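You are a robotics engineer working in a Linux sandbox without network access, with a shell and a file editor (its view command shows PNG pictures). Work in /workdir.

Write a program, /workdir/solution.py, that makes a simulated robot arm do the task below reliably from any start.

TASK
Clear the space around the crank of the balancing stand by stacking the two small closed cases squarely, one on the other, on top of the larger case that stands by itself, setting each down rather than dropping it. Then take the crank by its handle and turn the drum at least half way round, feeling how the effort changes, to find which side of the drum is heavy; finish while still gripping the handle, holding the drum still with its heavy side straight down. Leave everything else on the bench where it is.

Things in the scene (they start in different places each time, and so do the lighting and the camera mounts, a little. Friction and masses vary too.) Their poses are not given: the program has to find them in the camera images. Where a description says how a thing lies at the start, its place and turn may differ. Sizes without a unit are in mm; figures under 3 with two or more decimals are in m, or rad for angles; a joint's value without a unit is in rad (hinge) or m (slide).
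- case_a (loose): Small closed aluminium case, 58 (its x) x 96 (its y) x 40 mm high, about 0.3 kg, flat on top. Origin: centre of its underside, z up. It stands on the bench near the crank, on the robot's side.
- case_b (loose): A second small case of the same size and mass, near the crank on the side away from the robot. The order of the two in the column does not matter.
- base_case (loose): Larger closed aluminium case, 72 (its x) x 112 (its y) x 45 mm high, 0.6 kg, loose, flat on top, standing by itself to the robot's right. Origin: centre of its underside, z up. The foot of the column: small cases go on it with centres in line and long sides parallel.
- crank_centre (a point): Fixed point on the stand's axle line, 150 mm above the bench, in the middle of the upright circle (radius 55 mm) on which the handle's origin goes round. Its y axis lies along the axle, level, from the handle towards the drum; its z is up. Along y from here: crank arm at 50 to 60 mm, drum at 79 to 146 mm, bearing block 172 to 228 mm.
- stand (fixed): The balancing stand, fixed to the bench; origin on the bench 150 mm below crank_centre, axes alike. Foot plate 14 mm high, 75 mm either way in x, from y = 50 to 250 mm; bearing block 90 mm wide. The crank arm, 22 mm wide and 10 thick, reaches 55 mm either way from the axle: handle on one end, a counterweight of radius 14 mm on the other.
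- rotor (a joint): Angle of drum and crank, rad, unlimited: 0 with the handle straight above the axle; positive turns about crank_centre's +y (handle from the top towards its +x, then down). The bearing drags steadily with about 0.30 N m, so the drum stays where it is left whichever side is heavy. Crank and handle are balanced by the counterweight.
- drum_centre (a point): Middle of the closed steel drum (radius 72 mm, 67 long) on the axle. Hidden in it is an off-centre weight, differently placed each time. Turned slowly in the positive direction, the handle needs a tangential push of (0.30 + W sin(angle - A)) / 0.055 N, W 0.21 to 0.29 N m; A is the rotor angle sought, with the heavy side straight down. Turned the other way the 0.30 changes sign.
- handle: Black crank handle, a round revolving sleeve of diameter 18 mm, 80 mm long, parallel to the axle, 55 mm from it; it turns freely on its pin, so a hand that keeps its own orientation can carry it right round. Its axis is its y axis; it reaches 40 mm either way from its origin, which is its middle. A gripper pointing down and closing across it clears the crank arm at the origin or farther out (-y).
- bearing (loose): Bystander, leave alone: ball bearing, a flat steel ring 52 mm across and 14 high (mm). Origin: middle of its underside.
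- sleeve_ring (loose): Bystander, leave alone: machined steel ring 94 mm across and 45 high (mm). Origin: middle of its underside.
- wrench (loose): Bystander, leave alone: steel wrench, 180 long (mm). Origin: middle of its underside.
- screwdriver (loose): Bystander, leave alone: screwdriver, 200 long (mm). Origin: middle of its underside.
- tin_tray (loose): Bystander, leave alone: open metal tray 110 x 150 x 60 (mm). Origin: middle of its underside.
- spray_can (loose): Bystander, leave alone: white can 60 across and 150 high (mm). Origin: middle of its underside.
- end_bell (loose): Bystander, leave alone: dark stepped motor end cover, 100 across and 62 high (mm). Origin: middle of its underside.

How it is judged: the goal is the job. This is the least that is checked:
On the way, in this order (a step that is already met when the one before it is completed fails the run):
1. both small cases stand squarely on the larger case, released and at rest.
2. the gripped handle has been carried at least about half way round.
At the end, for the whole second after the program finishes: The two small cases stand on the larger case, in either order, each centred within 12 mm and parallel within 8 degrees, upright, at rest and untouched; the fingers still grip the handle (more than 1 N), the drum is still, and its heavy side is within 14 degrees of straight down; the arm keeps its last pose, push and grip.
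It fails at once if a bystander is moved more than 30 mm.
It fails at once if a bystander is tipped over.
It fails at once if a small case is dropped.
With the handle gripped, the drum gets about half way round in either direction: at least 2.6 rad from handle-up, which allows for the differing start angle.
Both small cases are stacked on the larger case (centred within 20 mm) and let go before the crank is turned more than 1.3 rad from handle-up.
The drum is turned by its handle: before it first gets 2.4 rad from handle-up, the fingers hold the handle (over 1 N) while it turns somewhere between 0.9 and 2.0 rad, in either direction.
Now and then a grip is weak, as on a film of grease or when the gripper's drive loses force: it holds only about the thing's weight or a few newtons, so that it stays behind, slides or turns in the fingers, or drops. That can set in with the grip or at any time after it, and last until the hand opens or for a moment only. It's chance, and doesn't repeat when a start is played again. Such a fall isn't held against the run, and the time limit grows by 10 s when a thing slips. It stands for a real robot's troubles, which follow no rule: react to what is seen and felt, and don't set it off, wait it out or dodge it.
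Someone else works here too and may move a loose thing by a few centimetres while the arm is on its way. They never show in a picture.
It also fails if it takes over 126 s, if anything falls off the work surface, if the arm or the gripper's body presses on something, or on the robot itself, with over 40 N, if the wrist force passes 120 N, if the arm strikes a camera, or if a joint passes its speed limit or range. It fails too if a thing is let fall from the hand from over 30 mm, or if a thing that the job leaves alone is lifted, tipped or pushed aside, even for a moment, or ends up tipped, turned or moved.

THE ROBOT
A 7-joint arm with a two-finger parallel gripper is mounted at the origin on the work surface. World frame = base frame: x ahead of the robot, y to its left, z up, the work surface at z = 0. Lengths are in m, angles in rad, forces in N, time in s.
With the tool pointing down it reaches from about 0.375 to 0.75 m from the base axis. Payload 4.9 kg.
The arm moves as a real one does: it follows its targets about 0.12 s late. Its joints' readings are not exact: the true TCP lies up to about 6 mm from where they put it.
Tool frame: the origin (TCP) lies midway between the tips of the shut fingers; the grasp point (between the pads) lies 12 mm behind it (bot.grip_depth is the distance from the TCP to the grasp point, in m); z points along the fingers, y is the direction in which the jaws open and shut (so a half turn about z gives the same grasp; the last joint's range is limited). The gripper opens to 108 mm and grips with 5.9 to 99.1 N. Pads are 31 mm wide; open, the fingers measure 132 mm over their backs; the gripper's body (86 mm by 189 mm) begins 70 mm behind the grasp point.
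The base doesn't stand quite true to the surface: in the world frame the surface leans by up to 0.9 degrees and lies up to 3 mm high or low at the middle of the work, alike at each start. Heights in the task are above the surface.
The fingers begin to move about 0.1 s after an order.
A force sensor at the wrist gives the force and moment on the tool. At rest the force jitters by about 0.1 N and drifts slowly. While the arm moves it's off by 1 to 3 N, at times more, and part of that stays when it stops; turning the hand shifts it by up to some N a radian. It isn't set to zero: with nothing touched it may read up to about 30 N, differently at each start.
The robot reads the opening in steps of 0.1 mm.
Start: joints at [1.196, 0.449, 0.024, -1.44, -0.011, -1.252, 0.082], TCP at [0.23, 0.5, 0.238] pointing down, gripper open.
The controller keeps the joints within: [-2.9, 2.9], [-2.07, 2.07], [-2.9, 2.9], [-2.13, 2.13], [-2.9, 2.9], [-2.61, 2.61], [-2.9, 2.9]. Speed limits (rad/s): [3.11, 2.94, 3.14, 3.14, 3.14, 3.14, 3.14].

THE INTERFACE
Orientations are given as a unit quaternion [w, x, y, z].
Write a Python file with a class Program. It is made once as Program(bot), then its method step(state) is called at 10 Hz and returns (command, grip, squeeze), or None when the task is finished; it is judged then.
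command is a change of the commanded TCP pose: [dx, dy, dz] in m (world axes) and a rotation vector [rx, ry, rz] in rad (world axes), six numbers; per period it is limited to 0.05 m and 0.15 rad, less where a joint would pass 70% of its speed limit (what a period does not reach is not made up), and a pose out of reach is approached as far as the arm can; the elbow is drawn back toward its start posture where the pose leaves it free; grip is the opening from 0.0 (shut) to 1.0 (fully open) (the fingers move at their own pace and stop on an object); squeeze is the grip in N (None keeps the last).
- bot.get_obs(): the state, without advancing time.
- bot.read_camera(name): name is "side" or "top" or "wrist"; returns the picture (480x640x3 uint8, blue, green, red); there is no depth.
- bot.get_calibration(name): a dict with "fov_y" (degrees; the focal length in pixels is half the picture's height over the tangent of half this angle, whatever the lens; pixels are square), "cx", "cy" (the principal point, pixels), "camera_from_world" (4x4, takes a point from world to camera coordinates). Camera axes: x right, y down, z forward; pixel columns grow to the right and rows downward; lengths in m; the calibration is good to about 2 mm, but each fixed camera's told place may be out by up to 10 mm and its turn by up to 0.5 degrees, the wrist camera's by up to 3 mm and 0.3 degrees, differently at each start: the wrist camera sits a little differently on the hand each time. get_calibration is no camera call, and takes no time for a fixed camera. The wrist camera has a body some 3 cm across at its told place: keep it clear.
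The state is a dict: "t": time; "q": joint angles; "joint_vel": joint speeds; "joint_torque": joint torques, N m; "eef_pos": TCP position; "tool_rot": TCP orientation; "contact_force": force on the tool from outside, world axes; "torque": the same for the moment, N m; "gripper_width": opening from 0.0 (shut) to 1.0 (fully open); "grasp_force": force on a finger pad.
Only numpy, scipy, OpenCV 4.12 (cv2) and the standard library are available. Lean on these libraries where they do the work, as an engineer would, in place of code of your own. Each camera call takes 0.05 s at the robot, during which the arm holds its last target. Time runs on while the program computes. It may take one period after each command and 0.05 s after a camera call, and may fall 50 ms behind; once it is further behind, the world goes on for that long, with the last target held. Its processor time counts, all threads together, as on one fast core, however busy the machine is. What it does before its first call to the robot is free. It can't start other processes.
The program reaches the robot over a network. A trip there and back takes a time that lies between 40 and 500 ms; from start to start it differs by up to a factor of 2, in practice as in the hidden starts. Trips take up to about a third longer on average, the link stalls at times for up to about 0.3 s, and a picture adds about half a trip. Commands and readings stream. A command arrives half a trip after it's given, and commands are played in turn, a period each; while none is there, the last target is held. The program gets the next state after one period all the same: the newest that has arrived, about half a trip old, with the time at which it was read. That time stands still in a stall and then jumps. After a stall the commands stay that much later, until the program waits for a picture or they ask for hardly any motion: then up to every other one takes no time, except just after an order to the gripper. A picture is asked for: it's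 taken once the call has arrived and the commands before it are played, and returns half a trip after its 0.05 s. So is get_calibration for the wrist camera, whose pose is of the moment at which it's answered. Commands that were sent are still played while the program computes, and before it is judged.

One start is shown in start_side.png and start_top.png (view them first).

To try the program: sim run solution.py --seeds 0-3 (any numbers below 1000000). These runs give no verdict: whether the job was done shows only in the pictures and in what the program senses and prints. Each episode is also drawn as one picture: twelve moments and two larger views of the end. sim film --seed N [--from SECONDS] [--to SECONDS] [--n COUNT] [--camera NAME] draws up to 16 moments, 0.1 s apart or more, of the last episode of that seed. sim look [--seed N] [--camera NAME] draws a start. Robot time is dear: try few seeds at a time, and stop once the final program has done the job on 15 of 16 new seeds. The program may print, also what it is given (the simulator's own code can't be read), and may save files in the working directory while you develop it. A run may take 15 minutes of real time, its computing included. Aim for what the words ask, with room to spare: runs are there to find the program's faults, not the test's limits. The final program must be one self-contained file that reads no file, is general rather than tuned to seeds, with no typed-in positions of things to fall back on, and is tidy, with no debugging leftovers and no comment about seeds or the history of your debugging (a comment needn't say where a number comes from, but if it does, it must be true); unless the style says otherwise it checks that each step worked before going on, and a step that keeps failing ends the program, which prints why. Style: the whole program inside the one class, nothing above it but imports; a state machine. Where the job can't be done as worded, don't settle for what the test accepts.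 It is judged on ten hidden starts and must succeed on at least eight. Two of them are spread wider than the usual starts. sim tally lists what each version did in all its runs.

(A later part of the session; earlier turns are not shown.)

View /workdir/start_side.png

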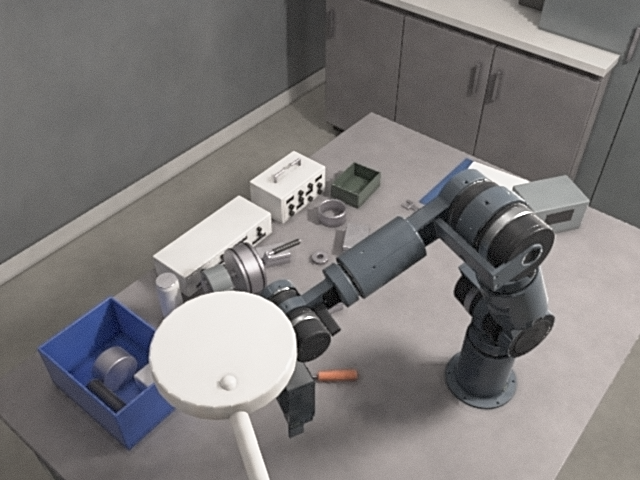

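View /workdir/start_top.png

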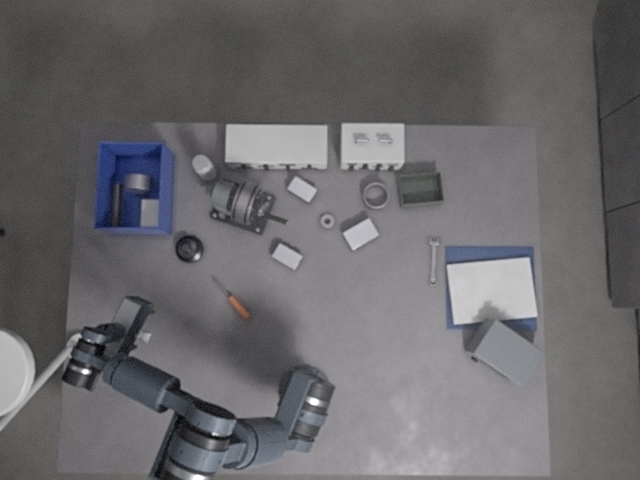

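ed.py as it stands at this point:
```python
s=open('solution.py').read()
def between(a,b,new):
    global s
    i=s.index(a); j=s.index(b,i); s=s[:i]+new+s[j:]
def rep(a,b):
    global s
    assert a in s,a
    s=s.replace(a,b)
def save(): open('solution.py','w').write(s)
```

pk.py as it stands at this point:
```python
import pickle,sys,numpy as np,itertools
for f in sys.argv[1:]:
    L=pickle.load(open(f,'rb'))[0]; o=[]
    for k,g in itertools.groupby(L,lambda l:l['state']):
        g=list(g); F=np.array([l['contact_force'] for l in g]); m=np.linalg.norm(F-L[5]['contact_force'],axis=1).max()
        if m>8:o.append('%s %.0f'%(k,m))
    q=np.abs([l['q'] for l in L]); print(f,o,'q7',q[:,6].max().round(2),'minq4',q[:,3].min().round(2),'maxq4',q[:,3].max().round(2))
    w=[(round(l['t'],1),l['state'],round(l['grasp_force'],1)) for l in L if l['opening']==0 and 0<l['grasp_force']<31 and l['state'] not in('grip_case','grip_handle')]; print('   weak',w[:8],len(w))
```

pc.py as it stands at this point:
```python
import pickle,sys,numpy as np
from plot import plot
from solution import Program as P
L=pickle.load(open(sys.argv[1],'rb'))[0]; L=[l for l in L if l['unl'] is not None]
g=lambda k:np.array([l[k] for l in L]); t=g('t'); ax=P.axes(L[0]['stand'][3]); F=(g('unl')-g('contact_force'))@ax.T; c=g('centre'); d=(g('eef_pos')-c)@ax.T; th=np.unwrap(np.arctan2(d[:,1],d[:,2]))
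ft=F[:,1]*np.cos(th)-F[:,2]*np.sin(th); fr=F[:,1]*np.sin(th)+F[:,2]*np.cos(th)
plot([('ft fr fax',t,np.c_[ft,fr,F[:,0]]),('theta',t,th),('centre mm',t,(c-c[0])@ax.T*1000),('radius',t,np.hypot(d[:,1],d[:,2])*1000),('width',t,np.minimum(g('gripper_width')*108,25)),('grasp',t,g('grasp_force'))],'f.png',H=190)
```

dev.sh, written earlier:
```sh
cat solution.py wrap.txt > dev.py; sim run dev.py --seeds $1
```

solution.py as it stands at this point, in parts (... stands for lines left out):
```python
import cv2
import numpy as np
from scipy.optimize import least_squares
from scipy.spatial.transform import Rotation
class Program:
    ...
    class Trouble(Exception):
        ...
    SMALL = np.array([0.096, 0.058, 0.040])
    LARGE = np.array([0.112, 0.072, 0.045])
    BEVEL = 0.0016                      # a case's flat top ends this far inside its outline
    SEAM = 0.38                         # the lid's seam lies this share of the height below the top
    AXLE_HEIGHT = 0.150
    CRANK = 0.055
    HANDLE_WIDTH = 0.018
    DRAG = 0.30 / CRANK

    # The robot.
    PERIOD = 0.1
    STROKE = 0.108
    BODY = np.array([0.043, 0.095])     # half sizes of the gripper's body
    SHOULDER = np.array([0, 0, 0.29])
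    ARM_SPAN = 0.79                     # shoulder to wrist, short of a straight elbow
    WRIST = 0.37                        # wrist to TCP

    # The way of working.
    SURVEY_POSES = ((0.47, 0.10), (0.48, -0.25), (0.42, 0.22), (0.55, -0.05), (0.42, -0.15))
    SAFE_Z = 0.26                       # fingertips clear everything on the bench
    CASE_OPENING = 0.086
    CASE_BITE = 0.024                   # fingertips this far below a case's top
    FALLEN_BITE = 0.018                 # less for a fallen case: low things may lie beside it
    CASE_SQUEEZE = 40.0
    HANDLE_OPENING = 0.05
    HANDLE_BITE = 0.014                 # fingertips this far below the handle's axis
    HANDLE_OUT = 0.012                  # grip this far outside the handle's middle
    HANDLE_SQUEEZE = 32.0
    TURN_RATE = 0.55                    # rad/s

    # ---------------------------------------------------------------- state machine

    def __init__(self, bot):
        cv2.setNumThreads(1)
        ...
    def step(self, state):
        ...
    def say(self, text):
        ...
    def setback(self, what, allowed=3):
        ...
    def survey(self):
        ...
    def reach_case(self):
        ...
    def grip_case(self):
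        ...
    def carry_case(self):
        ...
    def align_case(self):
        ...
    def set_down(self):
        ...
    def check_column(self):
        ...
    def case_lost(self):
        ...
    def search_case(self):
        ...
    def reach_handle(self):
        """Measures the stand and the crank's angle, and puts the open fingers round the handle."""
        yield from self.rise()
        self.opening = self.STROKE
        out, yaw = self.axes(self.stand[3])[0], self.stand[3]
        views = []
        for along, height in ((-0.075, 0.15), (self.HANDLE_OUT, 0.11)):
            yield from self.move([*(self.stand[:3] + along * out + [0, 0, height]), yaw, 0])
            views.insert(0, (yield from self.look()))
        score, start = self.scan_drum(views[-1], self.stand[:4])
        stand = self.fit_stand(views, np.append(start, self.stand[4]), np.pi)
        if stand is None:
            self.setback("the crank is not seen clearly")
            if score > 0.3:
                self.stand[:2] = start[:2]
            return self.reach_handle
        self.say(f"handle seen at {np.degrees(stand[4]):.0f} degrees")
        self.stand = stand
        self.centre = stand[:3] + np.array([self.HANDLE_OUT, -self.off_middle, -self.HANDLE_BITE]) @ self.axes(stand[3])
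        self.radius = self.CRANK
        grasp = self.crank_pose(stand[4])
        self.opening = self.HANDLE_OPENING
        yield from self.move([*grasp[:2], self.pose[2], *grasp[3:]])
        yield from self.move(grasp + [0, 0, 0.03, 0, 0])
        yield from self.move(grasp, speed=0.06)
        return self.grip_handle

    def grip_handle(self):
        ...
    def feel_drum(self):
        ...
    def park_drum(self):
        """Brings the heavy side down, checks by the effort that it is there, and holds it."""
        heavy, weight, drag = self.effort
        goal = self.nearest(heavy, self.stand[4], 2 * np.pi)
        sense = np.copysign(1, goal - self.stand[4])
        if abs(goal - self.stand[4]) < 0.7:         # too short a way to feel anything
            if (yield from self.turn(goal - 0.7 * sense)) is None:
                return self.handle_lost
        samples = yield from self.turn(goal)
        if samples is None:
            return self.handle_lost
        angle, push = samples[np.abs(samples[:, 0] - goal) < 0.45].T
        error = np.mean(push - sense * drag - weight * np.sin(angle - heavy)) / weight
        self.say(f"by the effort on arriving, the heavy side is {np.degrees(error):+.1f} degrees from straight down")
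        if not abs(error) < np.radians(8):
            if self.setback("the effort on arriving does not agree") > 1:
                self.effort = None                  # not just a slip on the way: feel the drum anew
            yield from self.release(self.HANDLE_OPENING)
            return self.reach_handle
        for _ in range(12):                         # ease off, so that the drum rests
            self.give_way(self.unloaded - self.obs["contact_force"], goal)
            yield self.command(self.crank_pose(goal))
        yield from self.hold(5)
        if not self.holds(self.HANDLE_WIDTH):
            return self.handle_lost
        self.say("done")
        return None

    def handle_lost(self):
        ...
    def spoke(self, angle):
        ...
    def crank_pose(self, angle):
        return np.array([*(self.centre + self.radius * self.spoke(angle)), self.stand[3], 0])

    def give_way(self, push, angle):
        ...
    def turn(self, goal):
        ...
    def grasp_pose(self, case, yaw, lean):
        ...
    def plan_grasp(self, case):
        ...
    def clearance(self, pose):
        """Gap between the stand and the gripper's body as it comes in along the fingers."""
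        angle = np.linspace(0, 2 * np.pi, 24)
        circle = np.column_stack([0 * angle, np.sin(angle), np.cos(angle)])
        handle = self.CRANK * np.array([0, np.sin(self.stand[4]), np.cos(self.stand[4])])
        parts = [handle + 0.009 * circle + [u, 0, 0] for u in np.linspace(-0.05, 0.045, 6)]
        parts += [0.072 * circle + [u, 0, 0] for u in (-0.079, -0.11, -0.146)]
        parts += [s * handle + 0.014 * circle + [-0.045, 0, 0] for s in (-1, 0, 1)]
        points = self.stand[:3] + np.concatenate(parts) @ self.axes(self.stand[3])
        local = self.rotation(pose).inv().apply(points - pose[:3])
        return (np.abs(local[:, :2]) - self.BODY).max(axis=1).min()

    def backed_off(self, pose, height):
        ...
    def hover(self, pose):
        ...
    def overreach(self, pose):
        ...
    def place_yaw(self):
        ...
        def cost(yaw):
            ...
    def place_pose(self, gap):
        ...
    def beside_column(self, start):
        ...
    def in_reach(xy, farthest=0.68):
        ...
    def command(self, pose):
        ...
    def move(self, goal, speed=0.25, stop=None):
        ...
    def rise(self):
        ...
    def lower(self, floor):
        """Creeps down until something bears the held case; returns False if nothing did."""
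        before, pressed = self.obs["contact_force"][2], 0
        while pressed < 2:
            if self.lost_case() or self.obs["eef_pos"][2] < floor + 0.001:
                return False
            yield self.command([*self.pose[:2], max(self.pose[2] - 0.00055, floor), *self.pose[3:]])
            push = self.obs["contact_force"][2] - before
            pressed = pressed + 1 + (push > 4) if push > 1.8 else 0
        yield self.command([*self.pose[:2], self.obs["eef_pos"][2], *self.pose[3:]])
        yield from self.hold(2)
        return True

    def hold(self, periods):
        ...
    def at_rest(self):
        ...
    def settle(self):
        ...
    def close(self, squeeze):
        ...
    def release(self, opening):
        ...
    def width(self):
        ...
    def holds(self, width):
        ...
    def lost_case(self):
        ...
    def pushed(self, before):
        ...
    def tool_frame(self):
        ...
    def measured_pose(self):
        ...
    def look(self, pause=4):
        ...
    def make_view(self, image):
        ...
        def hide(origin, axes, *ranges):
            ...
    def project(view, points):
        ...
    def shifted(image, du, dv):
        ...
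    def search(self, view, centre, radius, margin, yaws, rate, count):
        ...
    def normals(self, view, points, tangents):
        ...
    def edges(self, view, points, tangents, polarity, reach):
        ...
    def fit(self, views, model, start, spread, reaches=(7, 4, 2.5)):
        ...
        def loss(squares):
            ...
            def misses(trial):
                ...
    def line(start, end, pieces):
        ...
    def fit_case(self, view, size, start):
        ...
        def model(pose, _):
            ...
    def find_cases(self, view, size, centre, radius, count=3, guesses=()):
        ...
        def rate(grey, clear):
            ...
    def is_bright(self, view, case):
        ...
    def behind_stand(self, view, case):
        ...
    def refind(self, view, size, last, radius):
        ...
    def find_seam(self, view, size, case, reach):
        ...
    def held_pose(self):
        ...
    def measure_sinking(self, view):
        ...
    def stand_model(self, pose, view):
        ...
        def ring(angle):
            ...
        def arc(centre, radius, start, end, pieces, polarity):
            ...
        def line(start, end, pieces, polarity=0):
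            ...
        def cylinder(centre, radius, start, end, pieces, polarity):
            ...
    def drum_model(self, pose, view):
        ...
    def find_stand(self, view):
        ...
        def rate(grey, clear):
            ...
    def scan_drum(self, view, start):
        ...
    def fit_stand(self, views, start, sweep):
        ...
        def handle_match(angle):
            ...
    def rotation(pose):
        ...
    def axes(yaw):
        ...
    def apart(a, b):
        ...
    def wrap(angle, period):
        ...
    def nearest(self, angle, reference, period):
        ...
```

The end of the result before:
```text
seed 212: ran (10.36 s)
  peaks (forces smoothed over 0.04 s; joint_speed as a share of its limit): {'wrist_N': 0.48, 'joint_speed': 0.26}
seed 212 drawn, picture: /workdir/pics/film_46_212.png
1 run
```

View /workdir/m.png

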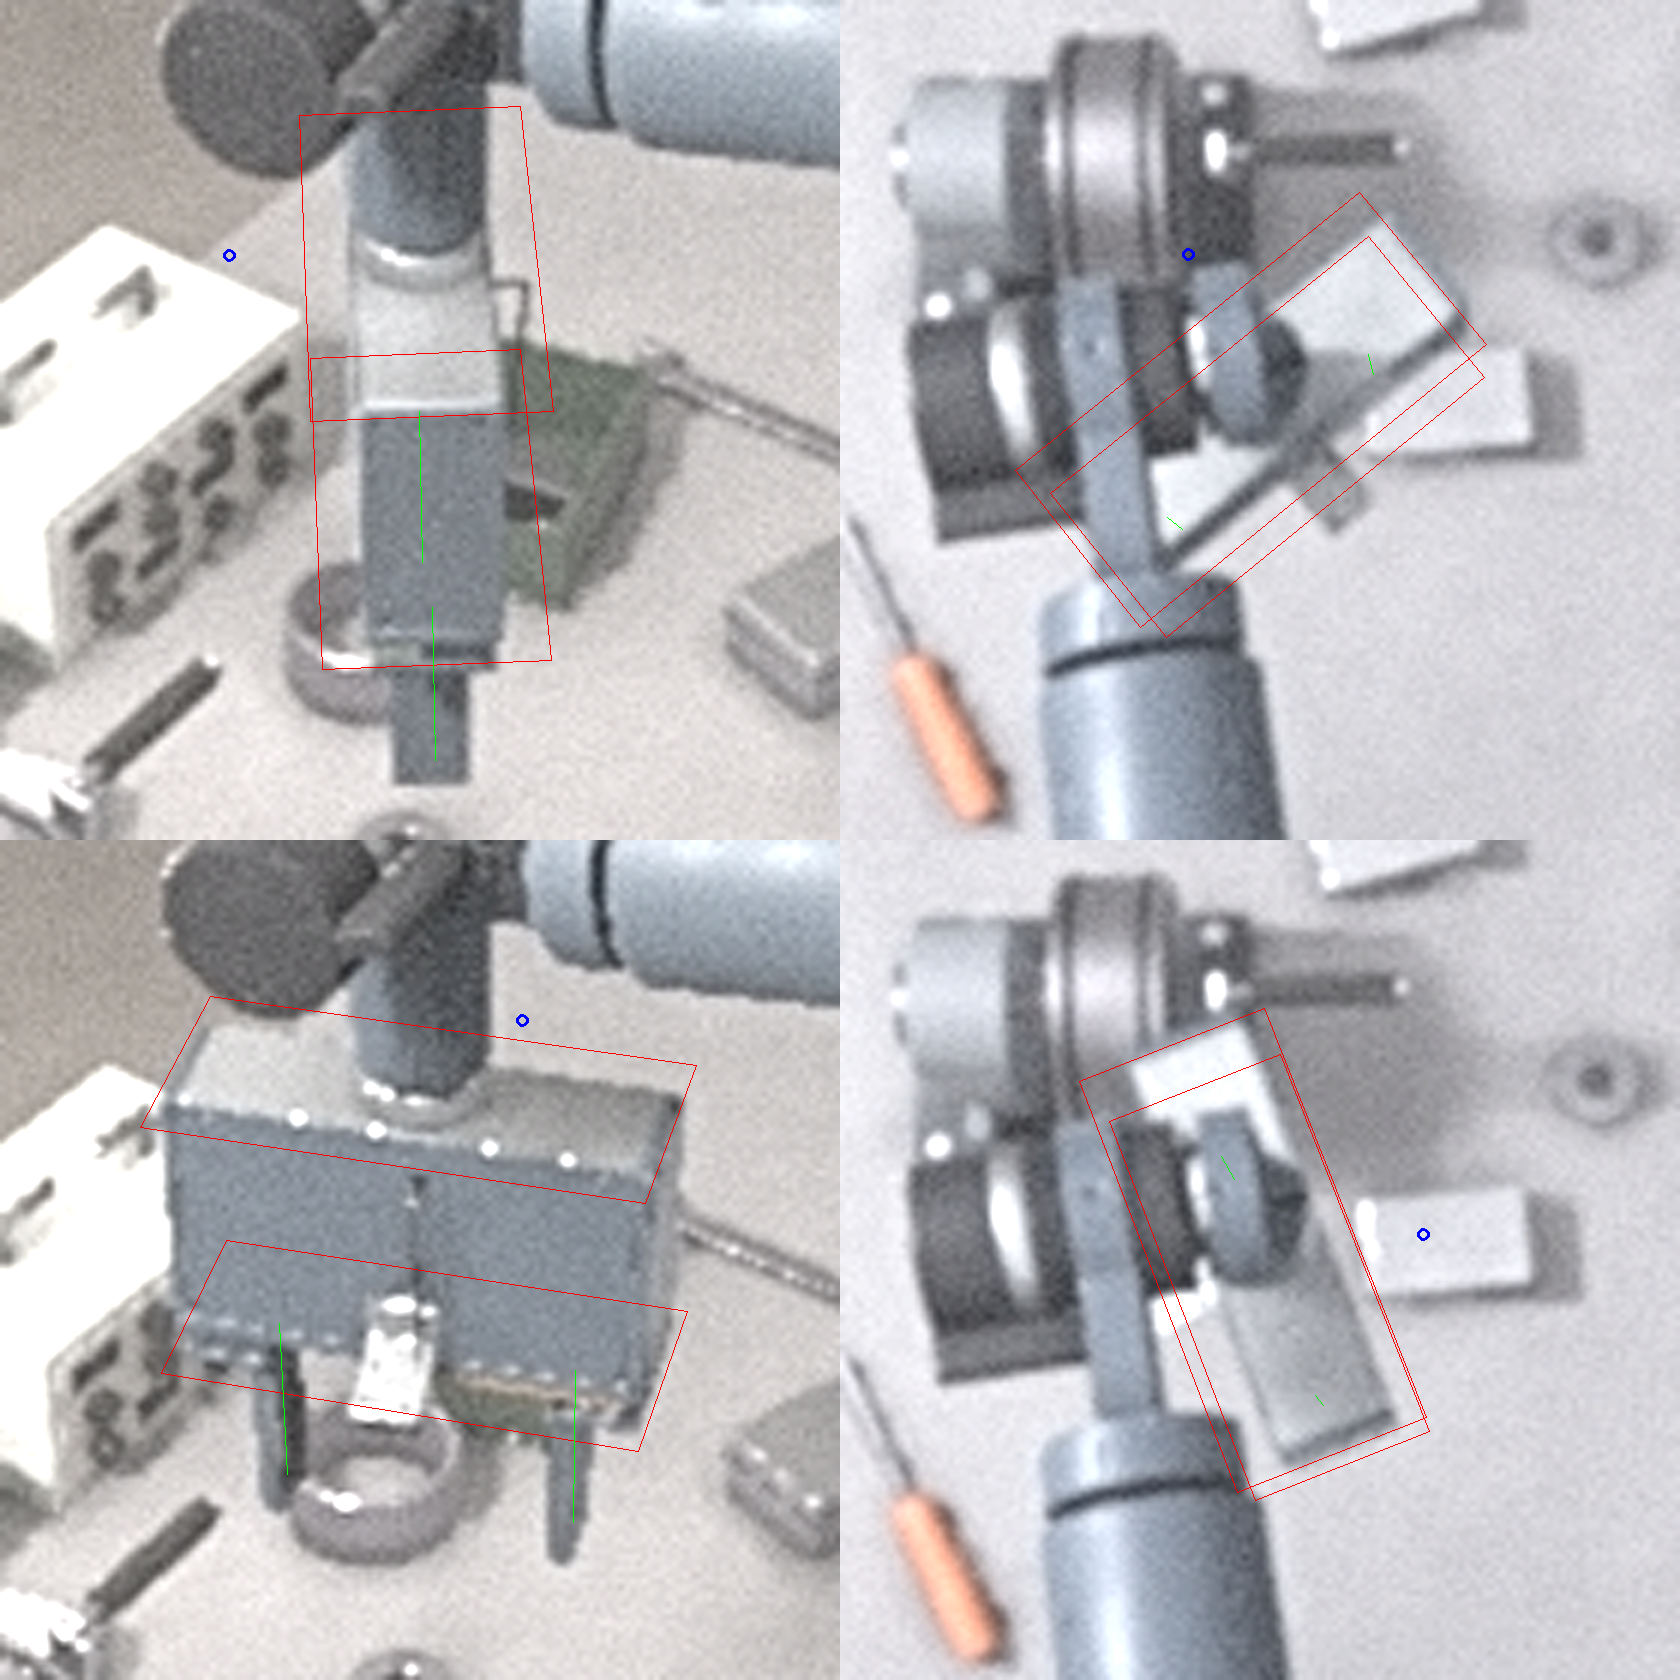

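```bash
cd /workdir; python3 - <<'E'
from ed import *
rep("    BODY = np.array([0.043, 0.095])     # half sizes of the gripper's body\n","""    BODY = np.array([0.043, 0.095])     # half sizes of a box round the gripper's body
    BRACKET = np.array([0.060, 0.040])  # and round the bracket that sticks out opposite the camera
""")
rep("    HANDLE_OUT = 0.012                  # grip this far outside the handle's middle\n","""    HANDLE_OUT = 0.018                  # grip this far outside the handle's middle
    HANDLE_LEAN = np.radians(10)        # keeps the bracket well off the passing counterweight
""")
rep("self.spoke(angle)), self.stand[3], 0])","self.spoke(angle)), self.stand[3], self.HANDLE_LEAN])")
rep("        return (np.abs(local[:, :2]) - self.BODY).max(axis=1).min()","        return min((np.abs(local[:, :2]) - box).max(axis=1).min() for box in (self.BODY, self.BRACKET))")
rep("(self.HANDLE_OUT, 0.11))","(0.012, 0.11))")
rep('''            yield self.command([*self.pose[:2], max(self.pose[2] - 0.00055, floor), *self.pose[3:]])
''','''            pace = 0.0008 if self.pose[2] > floor + 0.018 else 0.0004
            yield self.command([*self.pose[:2], max(self.pose[2] - pace, floor), *self.pose[3:]])
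''')
rep('''f"handle seen at {np.degrees(stand[4]):.0f} degrees"''','''f"handle seen at {round(np.degrees(stand[4]))} degrees"''')
save()
E
f=$(sh dev.sh 212 | tee /dev/stderr | grep -o 'data/r_.*pkl'); python3 pk.py $f; python3 pc.py $f
```

View /workdir/f.png

```text
data/r_21588930.pkl ['set_down 14', 'set_down 14', 'feel_drum 16', 'park_drum 10'] q7 1.9 minq4 0.76 maxq4 1.82
   weak [] 0
seed 212: ran (77.76 s, 2.12 s of it while the program computed)
  peaks (forces smoothed over 0.04 s; joint_speed as a share of its limit): {'wrist_N': 14.83, 'joint_speed': 0.42}
  printed:
       5.5 s  found stand [ 0.585  0.037  0.155 -1.556 -0.1  ], larger case [ 0.466 -0.385  0.046  1.304], small cases [ 0.461 -0.028  0.041  1.667] [0.707 0.004 0.041 1.847]
      18.9 s  the column has been moved; trying again
      25.6 s  touched down +2.5 mm from the height seen
      27.9 s  case stands 0.6 mm and 0.2 degrees from square
      31.4 s  the case lies 12 mm from where it was
      47.8 s  touched down +2.0 mm from the height seen
      50.1 s  case stands 0.9 mm and 0.3 degrees from square
      55.2 s  handle seen at -7 degrees
      71.7 s  heavy side down at -45.8 degrees (weight 3.86 N, drag 5.67 N, scatter 0.30 N)
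      74.5 s  by the effort on arriving, the heavy side is +5.7 degrees from straight down
      76.2 s  done
    saved data/r_21588930.pkl
seed 212 drawn, picture: /workdir/pics/film_47_212.png
1 run
```

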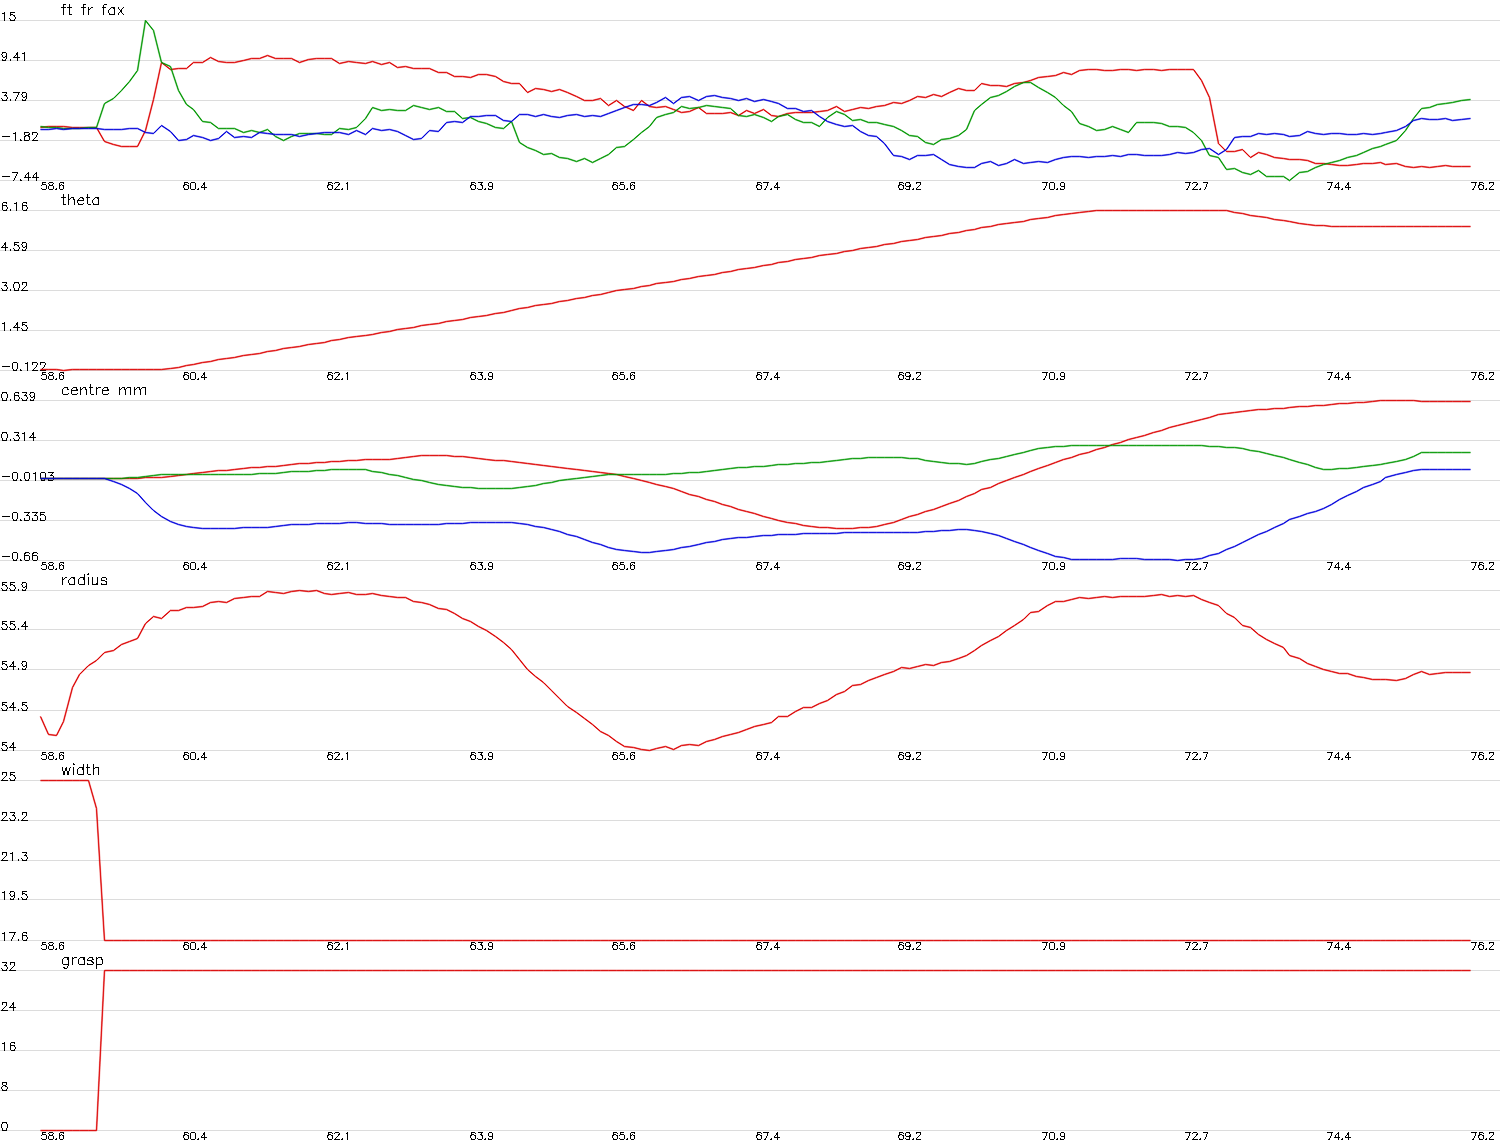

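```bash
cd /workdir; sed -i 's/if not abs(error) < np.radians(8):/if not abs(error) < np.radians(9):/' solution.py; md5sum solution.py; sim run solution.py --seeds 300-303 | grep -v "found stand\|touched\|printed\|drawn" | cut -c1-200;  sim run solution.py --seeds 304-307 | grep -v "found stand\|touched\|printed\|drawn" | cut -c1-200
```

```text
041721ba49d23261dfcc98c18499ce88  solution.py
seed 300: ran (77.55 s, 2.09 s of it while the program computed)
  peaks (forces smoothed over 0.04 s; joint_speed as a share of its limit): {'wrist_N': 18.43, 'joint_speed': 0.4}; upsets: ['base_case was moved 15 mm at 18.2 s']
      27.4 s  case stands 2.0 mm and 0.6 degrees from square
      50.2 s  case stands 2.0 mm and 0.6 degrees from square
      55.5 s  handle seen at -27 degrees
      72.1 s  heavy side down at -70.3 degrees (weight 4.41 N, drag 5.64 N, scatter 0.33 N)
      74.2 s  by the effort on arriving, the heavy side is +1.3 degrees from straight down
      75.9 s  done
seed 301: ran (80.34 s, 2.24 s of it while the program computed)
  peaks (forces smoothed over 0.04 s; joint_speed as a share of its limit): {'wrist_N': 24.42, 'joint_speed': 0.38}; upsets: ['base_case was moved 23 mm at 10.1 s']
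      19.5 s  the column has been moved; trying again
      29.5 s  case stands 1.3 mm and 0.2 degrees from square
      51.9 s  case stands 0.8 mm and 0.4 degrees from square
      56.7 s  handle seen at -8 degrees
      73.3 s  heavy side down at -101.9 degrees (weight 5.10 N, drag 5.69 N, scatter 0.26 N)
      77.0 s  by the effort on arriving, the heavy side is +1.5 degrees from straight down
      78.7 s  done
seed 302: ran (78.62 s, 2.18 s of it while the program computed)
  peaks (forces smoothed over 0.04 s; joint_speed as a share of its limit): {'wrist_N': 15.22, 'joint_speed': 0.4}; upsets: ['base_case was moved 35 mm at 10.1 s']
      18.8 s  the column has been moved; trying again
      28.2 s  case stands 0.7 mm and 0.1 degrees from square
      31.4 s  the case lies 11 mm from where it was
      50.5 s  case stands 0.7 mm and 0.1 degrees from square
      55.2 s  handle seen at 14 degrees
      71.7 s  heavy side down at -73.9 degrees (weight 4.92 N, drag 5.71 N, scatter 0.30 N)
      75.3 s  by the effort on arriving, the heavy side is +0.1 degrees from straight down
      77.0 s  done
seed 303: ran (77.56 s, 2.13 s of it while the program computed)
  peaks (forces smoothed over 0.04 s; joint_speed as a share of its limit): {'wrist_N': 15.11, 'joint_speed': 0.46}
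      26.4 s  case stands 0.4 mm and 0.1 degrees from square
      47.6 s  case stands 2.1 mm and 0.0 degrees from square
      52.6 s  handle seen at 21 degrees
      69.1 s  heavy side down at 161.3 degrees (weight 5.35 N, drag 5.67 N, scatter 0.28 N)
      74.3 s  by the effort on arriving, the heavy side is -1.1 degrees from straight down
      76.0 s  done
4 run
seed 304: ran (77.47 s, 2.08 s of it while the program computed)
  peaks (forces smoothed over 0.04 s; joint_speed as a share of its limit): {'wrist_N': 22.01, 'joint_speed': 0.45}
      27.6 s  case stands 0.3 mm and 0.2 degrees from square
      47.9 s  case stands 0.8 mm and 0.0 degrees from square
      52.8 s  handle seen at -10 degrees
      69.4 s  heavy side down at 117.1 degrees (weight 4.29 N, drag 5.74 N, scatter 0.30 N)
      74.2 s  by the effort on arriving, the heavy side is +1.8 degrees from straight down
      75.9 s  done
seed 305: ran (78.52 s, 2.38 s of it while the program computed)
  peaks (forces smoothed over 0.04 s; joint_speed as a share of its limit): {'wrist_N': 14.72, 'joint_speed': 0.45}; upsets: ['base_case was moved 32 mm at 18.8 s']
      20.2 s  the column is not in sight; trying again
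      21.5 s  the column has been moved; trying again
      30.3 s  case stands 1.1 mm and 0.3 degrees from square
      51.0 s  case stands 0.7 mm and 0.1 degrees from square
      56.0 s  handle seen at 15 degrees
      72.4 s  heavy side down at 83.9 degrees (weight 4.59 N, drag 5.74 N, scatter 0.27 N)
      75.3 s  by the effort on arriving, the heavy side is -1.0 degrees from straight down
      77.0 s  done
seed 306: ran (84.24 s, 2.24 s of it while the program computed)
  peaks (forces smoothed over 0.04 s; joint_speed as a share of its limit): {'wrist_N': 19.7, 'joint_speed': 0.45}; upsets: ['base_case was moved 31 mm at 19.3 s']
      20.7 s  the column has been moved; trying again
      30.5 s  case stands 1.2 mm and 0.1 degrees from square
      53.9 s  case stands 1.2 mm and 0.3 degrees from square
      59.4 s  handle seen at 22 degrees
      76.3 s  heavy side down at 142.4 degrees (weight 4.44 N, drag 5.73 N, scatter 0.29 N)
      80.9 s  by the effort on arriving, the heavy side is -1.6 degrees from straight down
      82.6 s  done
seed 307: ran (81.59 s, 2.19 s of it while the program computed)
  peaks (forces smoothed over 0.04 s; joint_speed as a share of its limit): {'wrist_N': 19.04, 'joint_speed': 0.46}
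      28.4 s  case stands 1.3 mm and 0.6 degrees from square
      51.2 s  case stands 1.0 mm and 0.7 degrees from square
      56.8 s  handle seen at 9 degrees
      73.4 s  heavy side down at -118.6 degrees (weight 4.59 N, drag 5.69 N, scatter 0.29 N)
      78.2 s  by the effort on arriving, the heavy side is -1.1 degrees from straight down
      79.9 s  done
4 run
```

```bash
cd /workdir; sim run solution.py --seeds 308-311 | grep -v "found stand\|touched\|printed\|drawn" | cut -c1-200;  sim run solution.py --seeds 312-315 | grep -v "found stand\|touched\|printed\|drawn" | cut -c1-200
```

```text
seed 308: ran (87.04 s, 2.24 s of it while the program computed)
  peaks (forces smoothed over 0.04 s; joint_speed as a share of its limit): {'wrist_N': 17.02, 'joint_speed': 0.41}; upsets: ['base_case was moved 21 mm at 9.7 s']
      18.8 s  the column has been moved; trying again
      32.0 s  case stands 0.9 mm and 0.1 degrees from square
      57.2 s  case stands 0.6 mm and 0.4 degrees from square
      61.7 s  handle seen at -27 degrees
      78.4 s  heavy side down at 116.5 degrees (weight 4.91 N, drag 5.71 N, scatter 0.29 N)
      83.7 s  by the effort on arriving, the heavy side is -3.4 degrees from straight down
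      85.4 s  done
seed 309: ran (74.9 s, 2.15 s of it while the program computed)
  peaks (forces smoothed over 0.04 s; joint_speed as a share of its limit): {'wrist_N': 15.0, 'joint_speed': 0.43}
      27.1 s  case stands 1.2 mm and 0.2 degrees from square
      47.7 s  case stands 0.6 mm and 0.0 degrees from square
      52.3 s  handle seen at 20 degrees
      68.8 s  heavy side down at 89.1 degrees (weight 4.04 N, drag 5.68 N, scatter 0.28 N)
      71.7 s  by the effort on arriving, the heavy side is -0.4 degrees from straight down
      73.4 s  done
seed 310: ran (77.45 s, 2.11 s of it while the program computed)
  peaks (forces smoothed over 0.04 s; joint_speed as a share of its limit): {'wrist_N': 21.44, 'joint_speed': 0.41}
      28.1 s  case stands 2.3 mm and 0.2 degrees from square
      50.2 s  case stands 1.4 mm and 0.3 degrees from square
      55.0 s  handle seen at -8 degrees
      71.7 s  heavy side down at -59.4 degrees (weight 4.47 N, drag 5.72 N, scatter 0.30 N)
      74.1 s  by the effort on arriving, the heavy side is +3.2 degrees from straight down
      75.8 s  done
seed 311: ran (87.17 s, 2.4 s of it while the program computed)
  peaks (forces smoothed over 0.04 s; joint_speed as a share of its limit): {'wrist_N': 19.79, 'joint_speed': 0.45}
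      26.9 s  case stands 1.0 mm and 0.3 degrees from square
      38.2 s  the grip on the case does not hold; trying again
      59.6 s  case stands 2.5 mm and 0.1 degrees from square
      64.5 s  handle seen at 9 degrees
      81.0 s  heavy side down at 76.3 degrees (weight 4.99 N, drag 5.74 N, scatter 0.28 N)
      83.9 s  by the effort on arriving, the heavy side is -1.5 degrees from straight down
      85.6 s  done
4 run
seed 312: ran (83.87 s, 2.38 s of it while the program computed)
  peaks (forces smoothed over 0.04 s; joint_speed as a share of its limit): {'wrist_N': 20.13, 'joint_speed': 0.47}; upsets: ['base_case was moved 31 mm at 18.1 s']
      19.2 s  the column is not in sight; trying again
      20.7 s  the column has been moved; trying again
      30.8 s  case stands 1.3 mm and 0.2 degrees from square
      45.2 s  the column is not in sight; trying again
      54.8 s  case stands 1.2 mm and 0.3 degrees from square
      59.8 s  handle seen at 11 degrees
      76.4 s  heavy side down at 116.4 degrees (weight 4.02 N, drag 5.76 N, scatter 0.28 N)
      80.5 s  by the effort on arriving, the heavy side is -0.8 degrees from straight down
      82.2 s  done
seed 313: ran (77.97 s, 2.3 s of it while the program computed)
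  peaks (forces smoothed over 0.04 s; joint_speed as a share of its limit): {'wrist_N': 15.08, 'joint_speed': 0.44}; upsets: ['base_case was moved 16 mm at 10.7 s']
      19.6 s  the column has been moved; trying again
      28.4 s  case stands 1.3 mm and 0.2 degrees from square
      48.8 s  case stands 1.0 mm and 0.1 degrees from square
      53.4 s  handle seen at -9 degrees
      69.7 s  heavy side down at 123.4 degrees (weight 4.00 N, drag 5.72 N, scatter 0.32 N)
      74.7 s  by the effort on arriving, the heavy side is +0.9 degrees from straight down
      76.4 s  done
seed 314: ran (83.78 s, 2.17 s of it while the program computed)
  peaks (forces smoothed over 0.04 s; joint_speed as a share of its limit): {'wrist_N': 17.87, 'joint_speed': 0.46}; upsets: ['base_case was moved 18 mm at 19.1 s']
      20.4 s  the column has been moved; trying again
      30.2 s  case stands 0.8 mm and 0.0 degrees from square
      53.2 s  case stands 0.4 mm and 0.0 degrees from square
      58.9 s  handle seen at 16 degrees
      75.5 s  heavy side down at 146.9 degrees (weight 4.34 N, drag 5.71 N, scatter 0.29 N)
      80.4 s  by the effort on arriving, the heavy side is -2.0 degrees from straight down
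      82.1 s  done
seed 315: ran (85.79 s, 2.22 s of it while the program computed)
  peaks (forces smoothed over 0.04 s; joint_speed as a share of its limit): {'wrist_N': 16.95, 'joint_speed': 0.45}
      11.9 s  the case lies 10 mm from where it was
      35.2 s  case stands 2.1 mm and 0.0 degrees from square
      58.3 s  case stands 0.6 mm and 0.5 degrees from square
      63.0 s  handle seen at -25 degrees
      79.5 s  heavy side down at 49.1 degrees (weight 3.86 N, drag 5.68 N, scatter 0.26 N)
      82.6 s  by the effort on arriving, the heavy side is -2.5 degrees from straight down
      84.3 s  done
4 run
```

```bash
cd /workdir; python3 - <<'E'
import subprocess,cv2,numpy as np
out=[]
for s in range(300,316):
    r=subprocess.run(f'sim film --seed {s} --from 0 --to 200 --n 2 --camera top',shell=True,capture_output=True,text=True); p=r.stdout.split()[-1]
    im=cv2.imread(p); h,w=im.shape[:2]; w//=2
    a,b=[im[int(h*.24):int(h*.72),o+int(w*.24):o+int(w*.76)] for o in (0,w)]
    t=np.hstack([a,b]); cv2.putText(t,str(s),(4,16),0,0.6,(0,255,255),2); out.append(t)
while len(out)%3: out.append(out[0]*0)
cv2.imwrite('m.png',np.vstack([np.hstack(out[i:i+3]) for i in range(0,len(out),3)]))
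E
md5sum solution.py; sim tally | tail -30; grep -n -i "seed\|debug\|open(\|pickle" solution.py; sed -n '495,640p' solution.py
```

View /workdir/m.png

```text
041721ba49d23261dfcc98c18499ce88  solution.py
versions 1-7: 13 runs
version 8, dev2.py: 1 runs, on seeds 5; peak wrist force 16 N, highest fall 37 mm, largest shift of a thing to be left alone 0 mm
version 9, dev.py: 3 runs, on seeds 6-8; peak wrist force 56 N, highest fall 0 mm, largest shift of a thing to be left alone 0 mm
version 10, solution.py: 4 runs, on seeds 100-103; peak wrist force 24 N, highest fall 0 mm, largest shift of a thing to be left alone 0 mm
version 11, dev.py: 2 runs, on seeds 101,103; peak wrist force 23 N, highest fall 0 mm, largest shift of a thing to be left alone 0 mm
version 12, dev.py: 2 runs, on seeds 100,102; peak wrist force 8 N, highest fall 0 mm, largest shift of a thing to be left alone 0 mm
version 13, solution.py: 17 runs, on seeds 101,200-215; peak wrist force 66 N, highest fall 0 mm, largest shift of a thing to be left alone 0 mm
version 14, dev.py: 1 runs, on seeds 202; peak wrist force 22 N, highest fall 0 mm, largest shift of a thing to be left alone 0 mm
version 15, dev.py: 1 runs, on seeds 200; peak wrist force 5 N, highest fall 0 mm, largest shift of a thing to be left alone 0 mm
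version 16, dev.py: 1 runs, on seeds 209; peak wrist force 42 N, highest fall 0 mm, largest shift of a thing to be left alone 0 mm
version 17, probe2.py: 1 runs, on seeds 212; peak wrist force 0 N, highest fall 0 mm, largest shift of a thing to be left alone 0 mm
version 18, dev.py: 1 runs, on seeds 212; peak wrist force 15 N, highest fall 0 mm, largest shift of a thing to be left alone 0 mm
version 19, solution.py as it stands: 16 runs, on seeds 300-315; peak wrist force 24 N, highest fall 0 mm, largest shift of a thing to be left alone 0 mm
        yaw = self.place_yaw()
        spots = [self.column[:2] - (np.array([0.04, side, 0]) @ self.axes(yaw))[:2] for side in (-0.115, 0.092)]
        spot = min(spots, key=lambda xy: self.apart(xy, start) + 10 * self.apart(xy, self.in_reach(xy)))
        return np.array([*spot, start[2], yaw, start[4]])

    @staticmethod
    def in_reach(xy, farthest=0.68):
        distance = np.hypot(*xy)
        return xy * np.clip(distance, 0.40, farthest) / distance

    # ---------------------------------------------------------------- arm and gripper

    def command(self, pose):
        """The command that takes the commanded pose to a new one."""
        pose = np.array(pose, float)
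        turn = (self.rotation(pose) * self.rotation(self.pose).inv()).as_rotvec()
        shift, self.pose = pose[:3] - self.pose[:3], pose
        return np.concatenate([shift, turn])

    def move(self, goal, speed=0.25, stop=None):
        """Moves smoothly along a straight line; returns False if stop() cut it short."""
        start, change = self.pose, np.asarray(goal, float) - self.pose
        distance, turn = np.linalg.norm(change[:3]), np.abs(change[3:]).max()
        seconds = max(distance / speed, turn / 0.8, 2.2 * np.sqrt(distance))
        count = int(np.ceil(seconds / self.PERIOD))
        for i in range(1, count + 1):
            if stop and stop():
                return False
            yield self.command(start + change * (1 - np.cos(np.pi * i / count)) / 2)
        return True

    def rise(self):
        """Lifts the hand clear of everything; beside the stand, by the way it came in."""
        if self.pose[2] >= self.SAFE_Z:
            return
        if self.apart(self.pose, self.stand) < 0.23:
            yield from self.move(self.backed_off(self.pose, self.SAFE_Z))
        else:
            yield from self.move([*self.pose[:2], max(self.pose[2], self.column[2] + 0.06), *self.pose[3:]])
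            yield from self.move([*self.in_reach(self.pose[:2], 0.6), self.SAFE_Z, self.pose[3], 0], speed=0.15)

    def lower(self, floor):
        """Creeps down until something bears the held case; returns False if nothing did."""
        before, pressed = self.obs["contact_force"][2], 0
        while pressed < 2:
            if self.lost_case() or self.obs["eef_pos"][2] < floor + 0.001:
                return False
            pace = 0.0008 if self.pose[2] > floor + 0.018 else 0.0004
            yield self.command([*self.pose[:2], max(self.pose[2] - pace, floor), *self.pose[3:]])
            push = self.obs["contact_force"][2] - before
            pressed = pressed + 1 + (push > 4) if push > 1.8 else 0
        yield self.command([*self.pose[:2], self.obs["eef_pos"][2], *self.pose[3:]])
        yield from self.hold(2)
        return True

    def hold(self, periods):
        for _ in range(periods):
            yield np.zeros(6)

    def at_rest(self):
        return np.abs(self.obs["joint_vel"]).max() < 0.02

    def settle(self):
        """Waits until the readings show the arm at rest at its target."""
        for _ in range(15):
            yield from self.hold(1)
            if self.at_rest() and np.linalg.norm(self.obs["eef_pos"] - self.pose[:3]) < 0.001:
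                return

    def close(self, squeeze):
        """Shuts the fingers and waits until they have stopped."""
        yield from self.hold(1)
        self.opening, self.squeeze = 0.0, squeeze
        for _ in range(30):
            width = self.width()
            yield from self.hold(1)
            if width < 0.002 or (self.obs["grasp_force"] > 0.5 * squeeze and abs(self.width() - width) < 0.0005):
                return

    def release(self, opening):
        """Opens the fingers and waits until they have done so."""
        self.opening, self.held = opening, None
        for _ in range(25):
            yield from self.hold(1)
            if self.width() > opening - 0.008:
                return

    def width(self):
        return self.obs["gripper_width"] * self.STROKE

    def holds(self, width):
        return abs(self.width() - width) < 0.005 and self.obs["grasp_force"] > 0.4 * self.squeeze

    def lost_case(self):
        return self.width() < self.SMALL[1] - 0.008

    def pushed(self, before):
        return np.linalg.norm(self.obs["contact_force"] - before)

    def tool_frame(self):
        frame = np.eye(4)
        frame[:3, :3] = Rotation.from_quat(self.obs["tool_rot"], scalar_first=True).as_matrix()
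        frame[:3, 3] = self.obs["eef_pos"]
        return frame

    def measured_pose(self):
        x, y, z = self.tool_frame()[:3, 0]
        return np.array([*self.obs["eef_pos"], np.arctan2(y, x), -np.arcsin(z)])

    # ---------------------------------------------------------------- seeing: pictures

    def look(self, pause=4):
        """Takes a wrist picture with the arm at rest."""
        for _ in range(4):
            yield from self.hold(pause)
            image = self.bot.read_camera("wrist")
            self.obs = self.bot.get_obs()
            if self.at_rest():
                break
            pause = 2
        actual = self.measured_pose()
        actual[3] = self.nearest(actual[3], self.pose[3], 2 * np.pi)
        if np.linalg.norm(actual[:3] - self.pose[:3]) > 0.003 or np.abs(actual[3:] - self.pose[3:]).max() > 0.02:
            self.pose = actual      # the arm fell short: go on from where it is
        return self.make_view(image)

    def make_view(self, image):
        """A picture with its projection, and masks of what the hand and its load leave in sight."""
        frame = self.tool_frame()
        matrix = self.image_from_tool @ np.linalg.inv(frame)
        grey = cv2.cvtColor(image, cv2.COLOR_BGR2GRAY).astype(np.float32)
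        blue, green, red = cv2.split(image.astype(np.float32))
        view = {"matrix": matrix, "eye": -np.linalg.solve(matrix[:, :3], matrix[:, 3]),
                "grey": cv2.GaussianBlur(grey, (0, 0), 0.7), "clear": np.ones_like(grey),
                "tint": cv2.GaussianBlur((blue + red) / 2 - green, (0, 0), 1)}

        def hide(origin, axes, *ranges):
            corners = origin + np.stack(np.meshgrid(*ranges), -1).reshape(-1, 3) @ axes
            cv2.fillConvexPoly(view["clear"], cv2.convexHull(self.project(view, corners).astype(np.int32)), 0)

        view["clear"][328:] = 0     # the gripper's body
        for side in (-1, 1):
            across = side * (self.width() / 2 + np.array([-0.002, 0.014]))
            hide(frame[:3, 3], frame[:3, :3].T, (-0.018, 0.018), across, (0.003, -0.08))
        if self.held is not None:
            axes = self.axes(self.pose[3])
```

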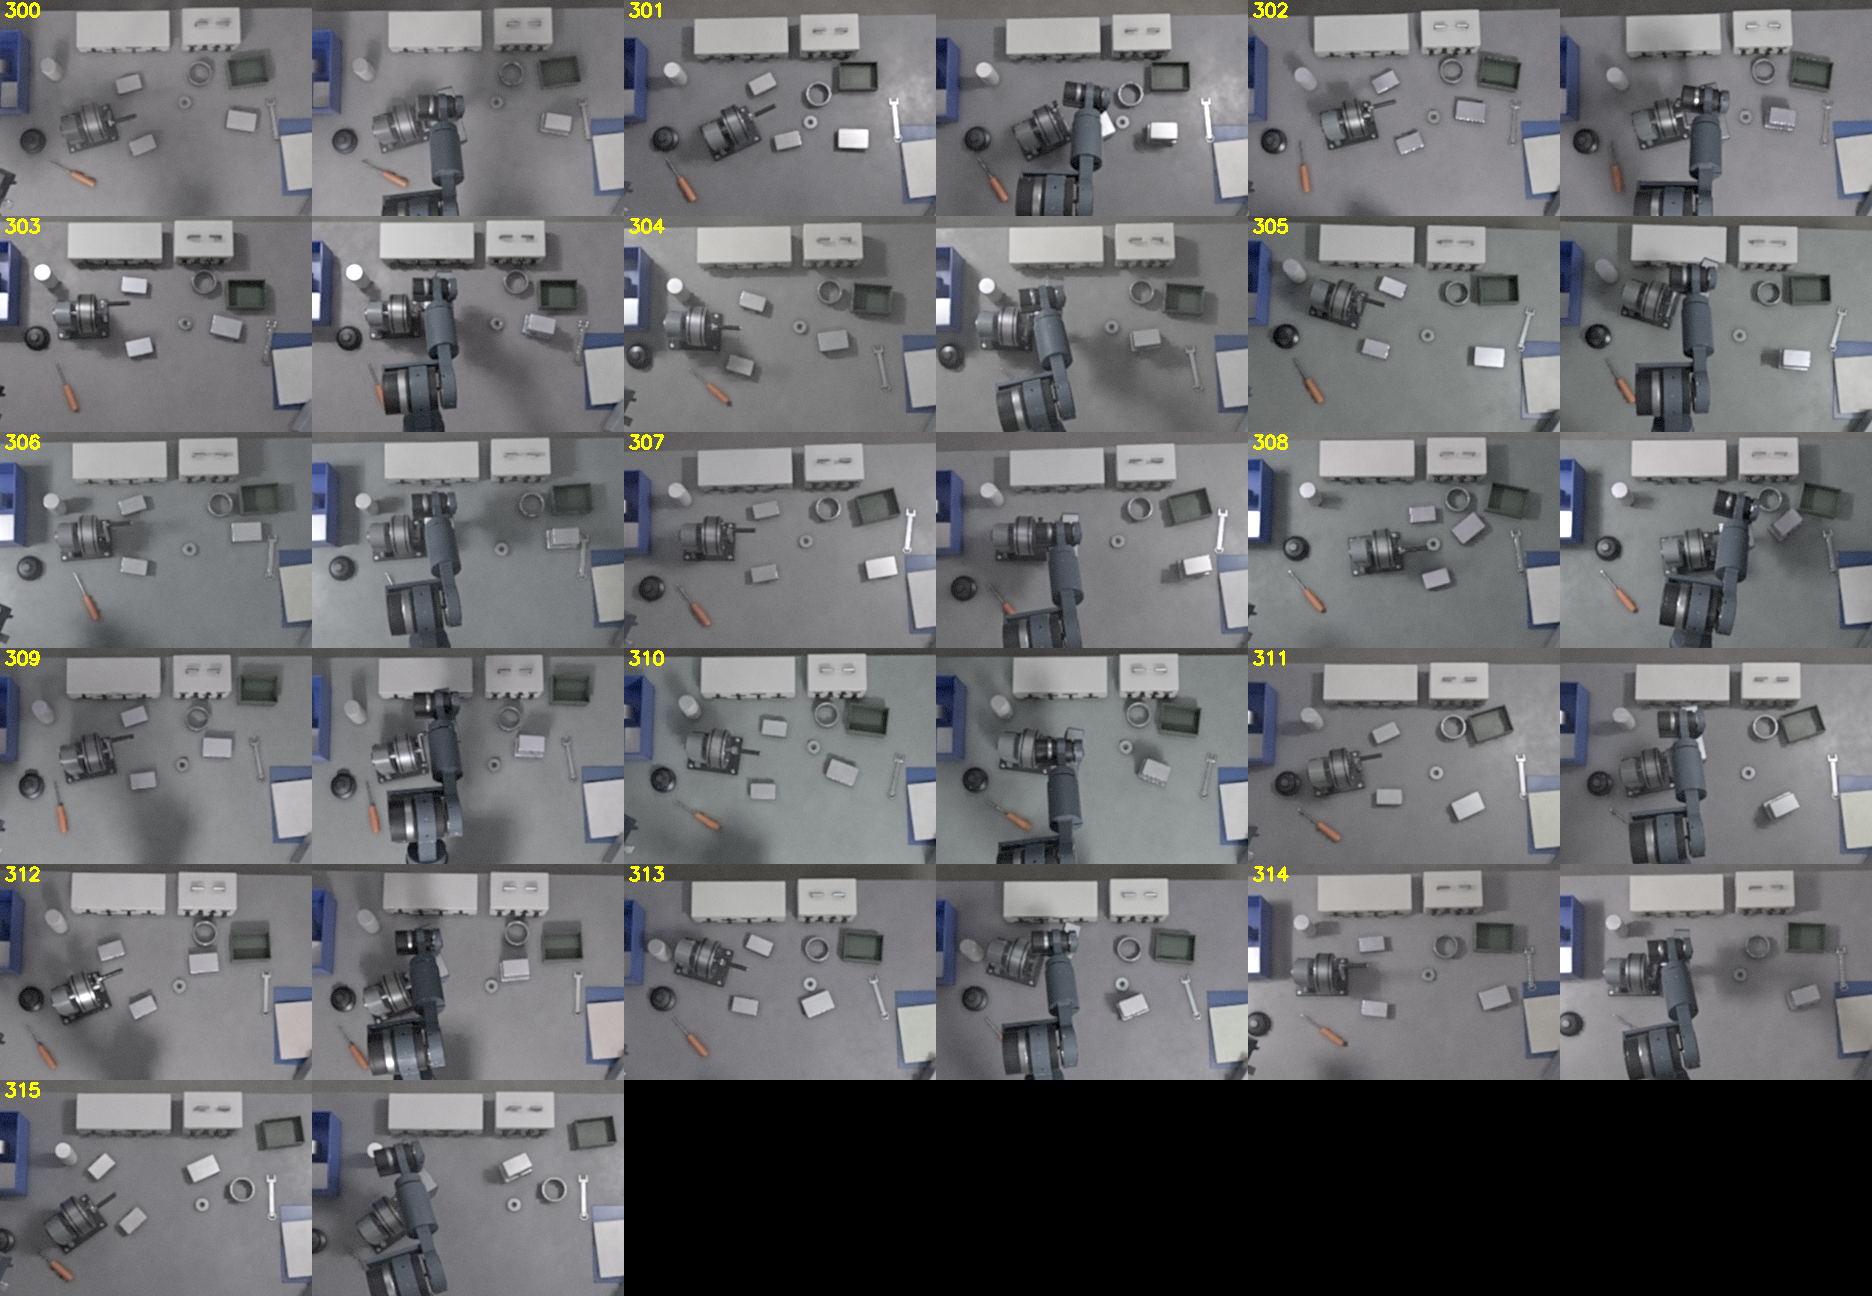

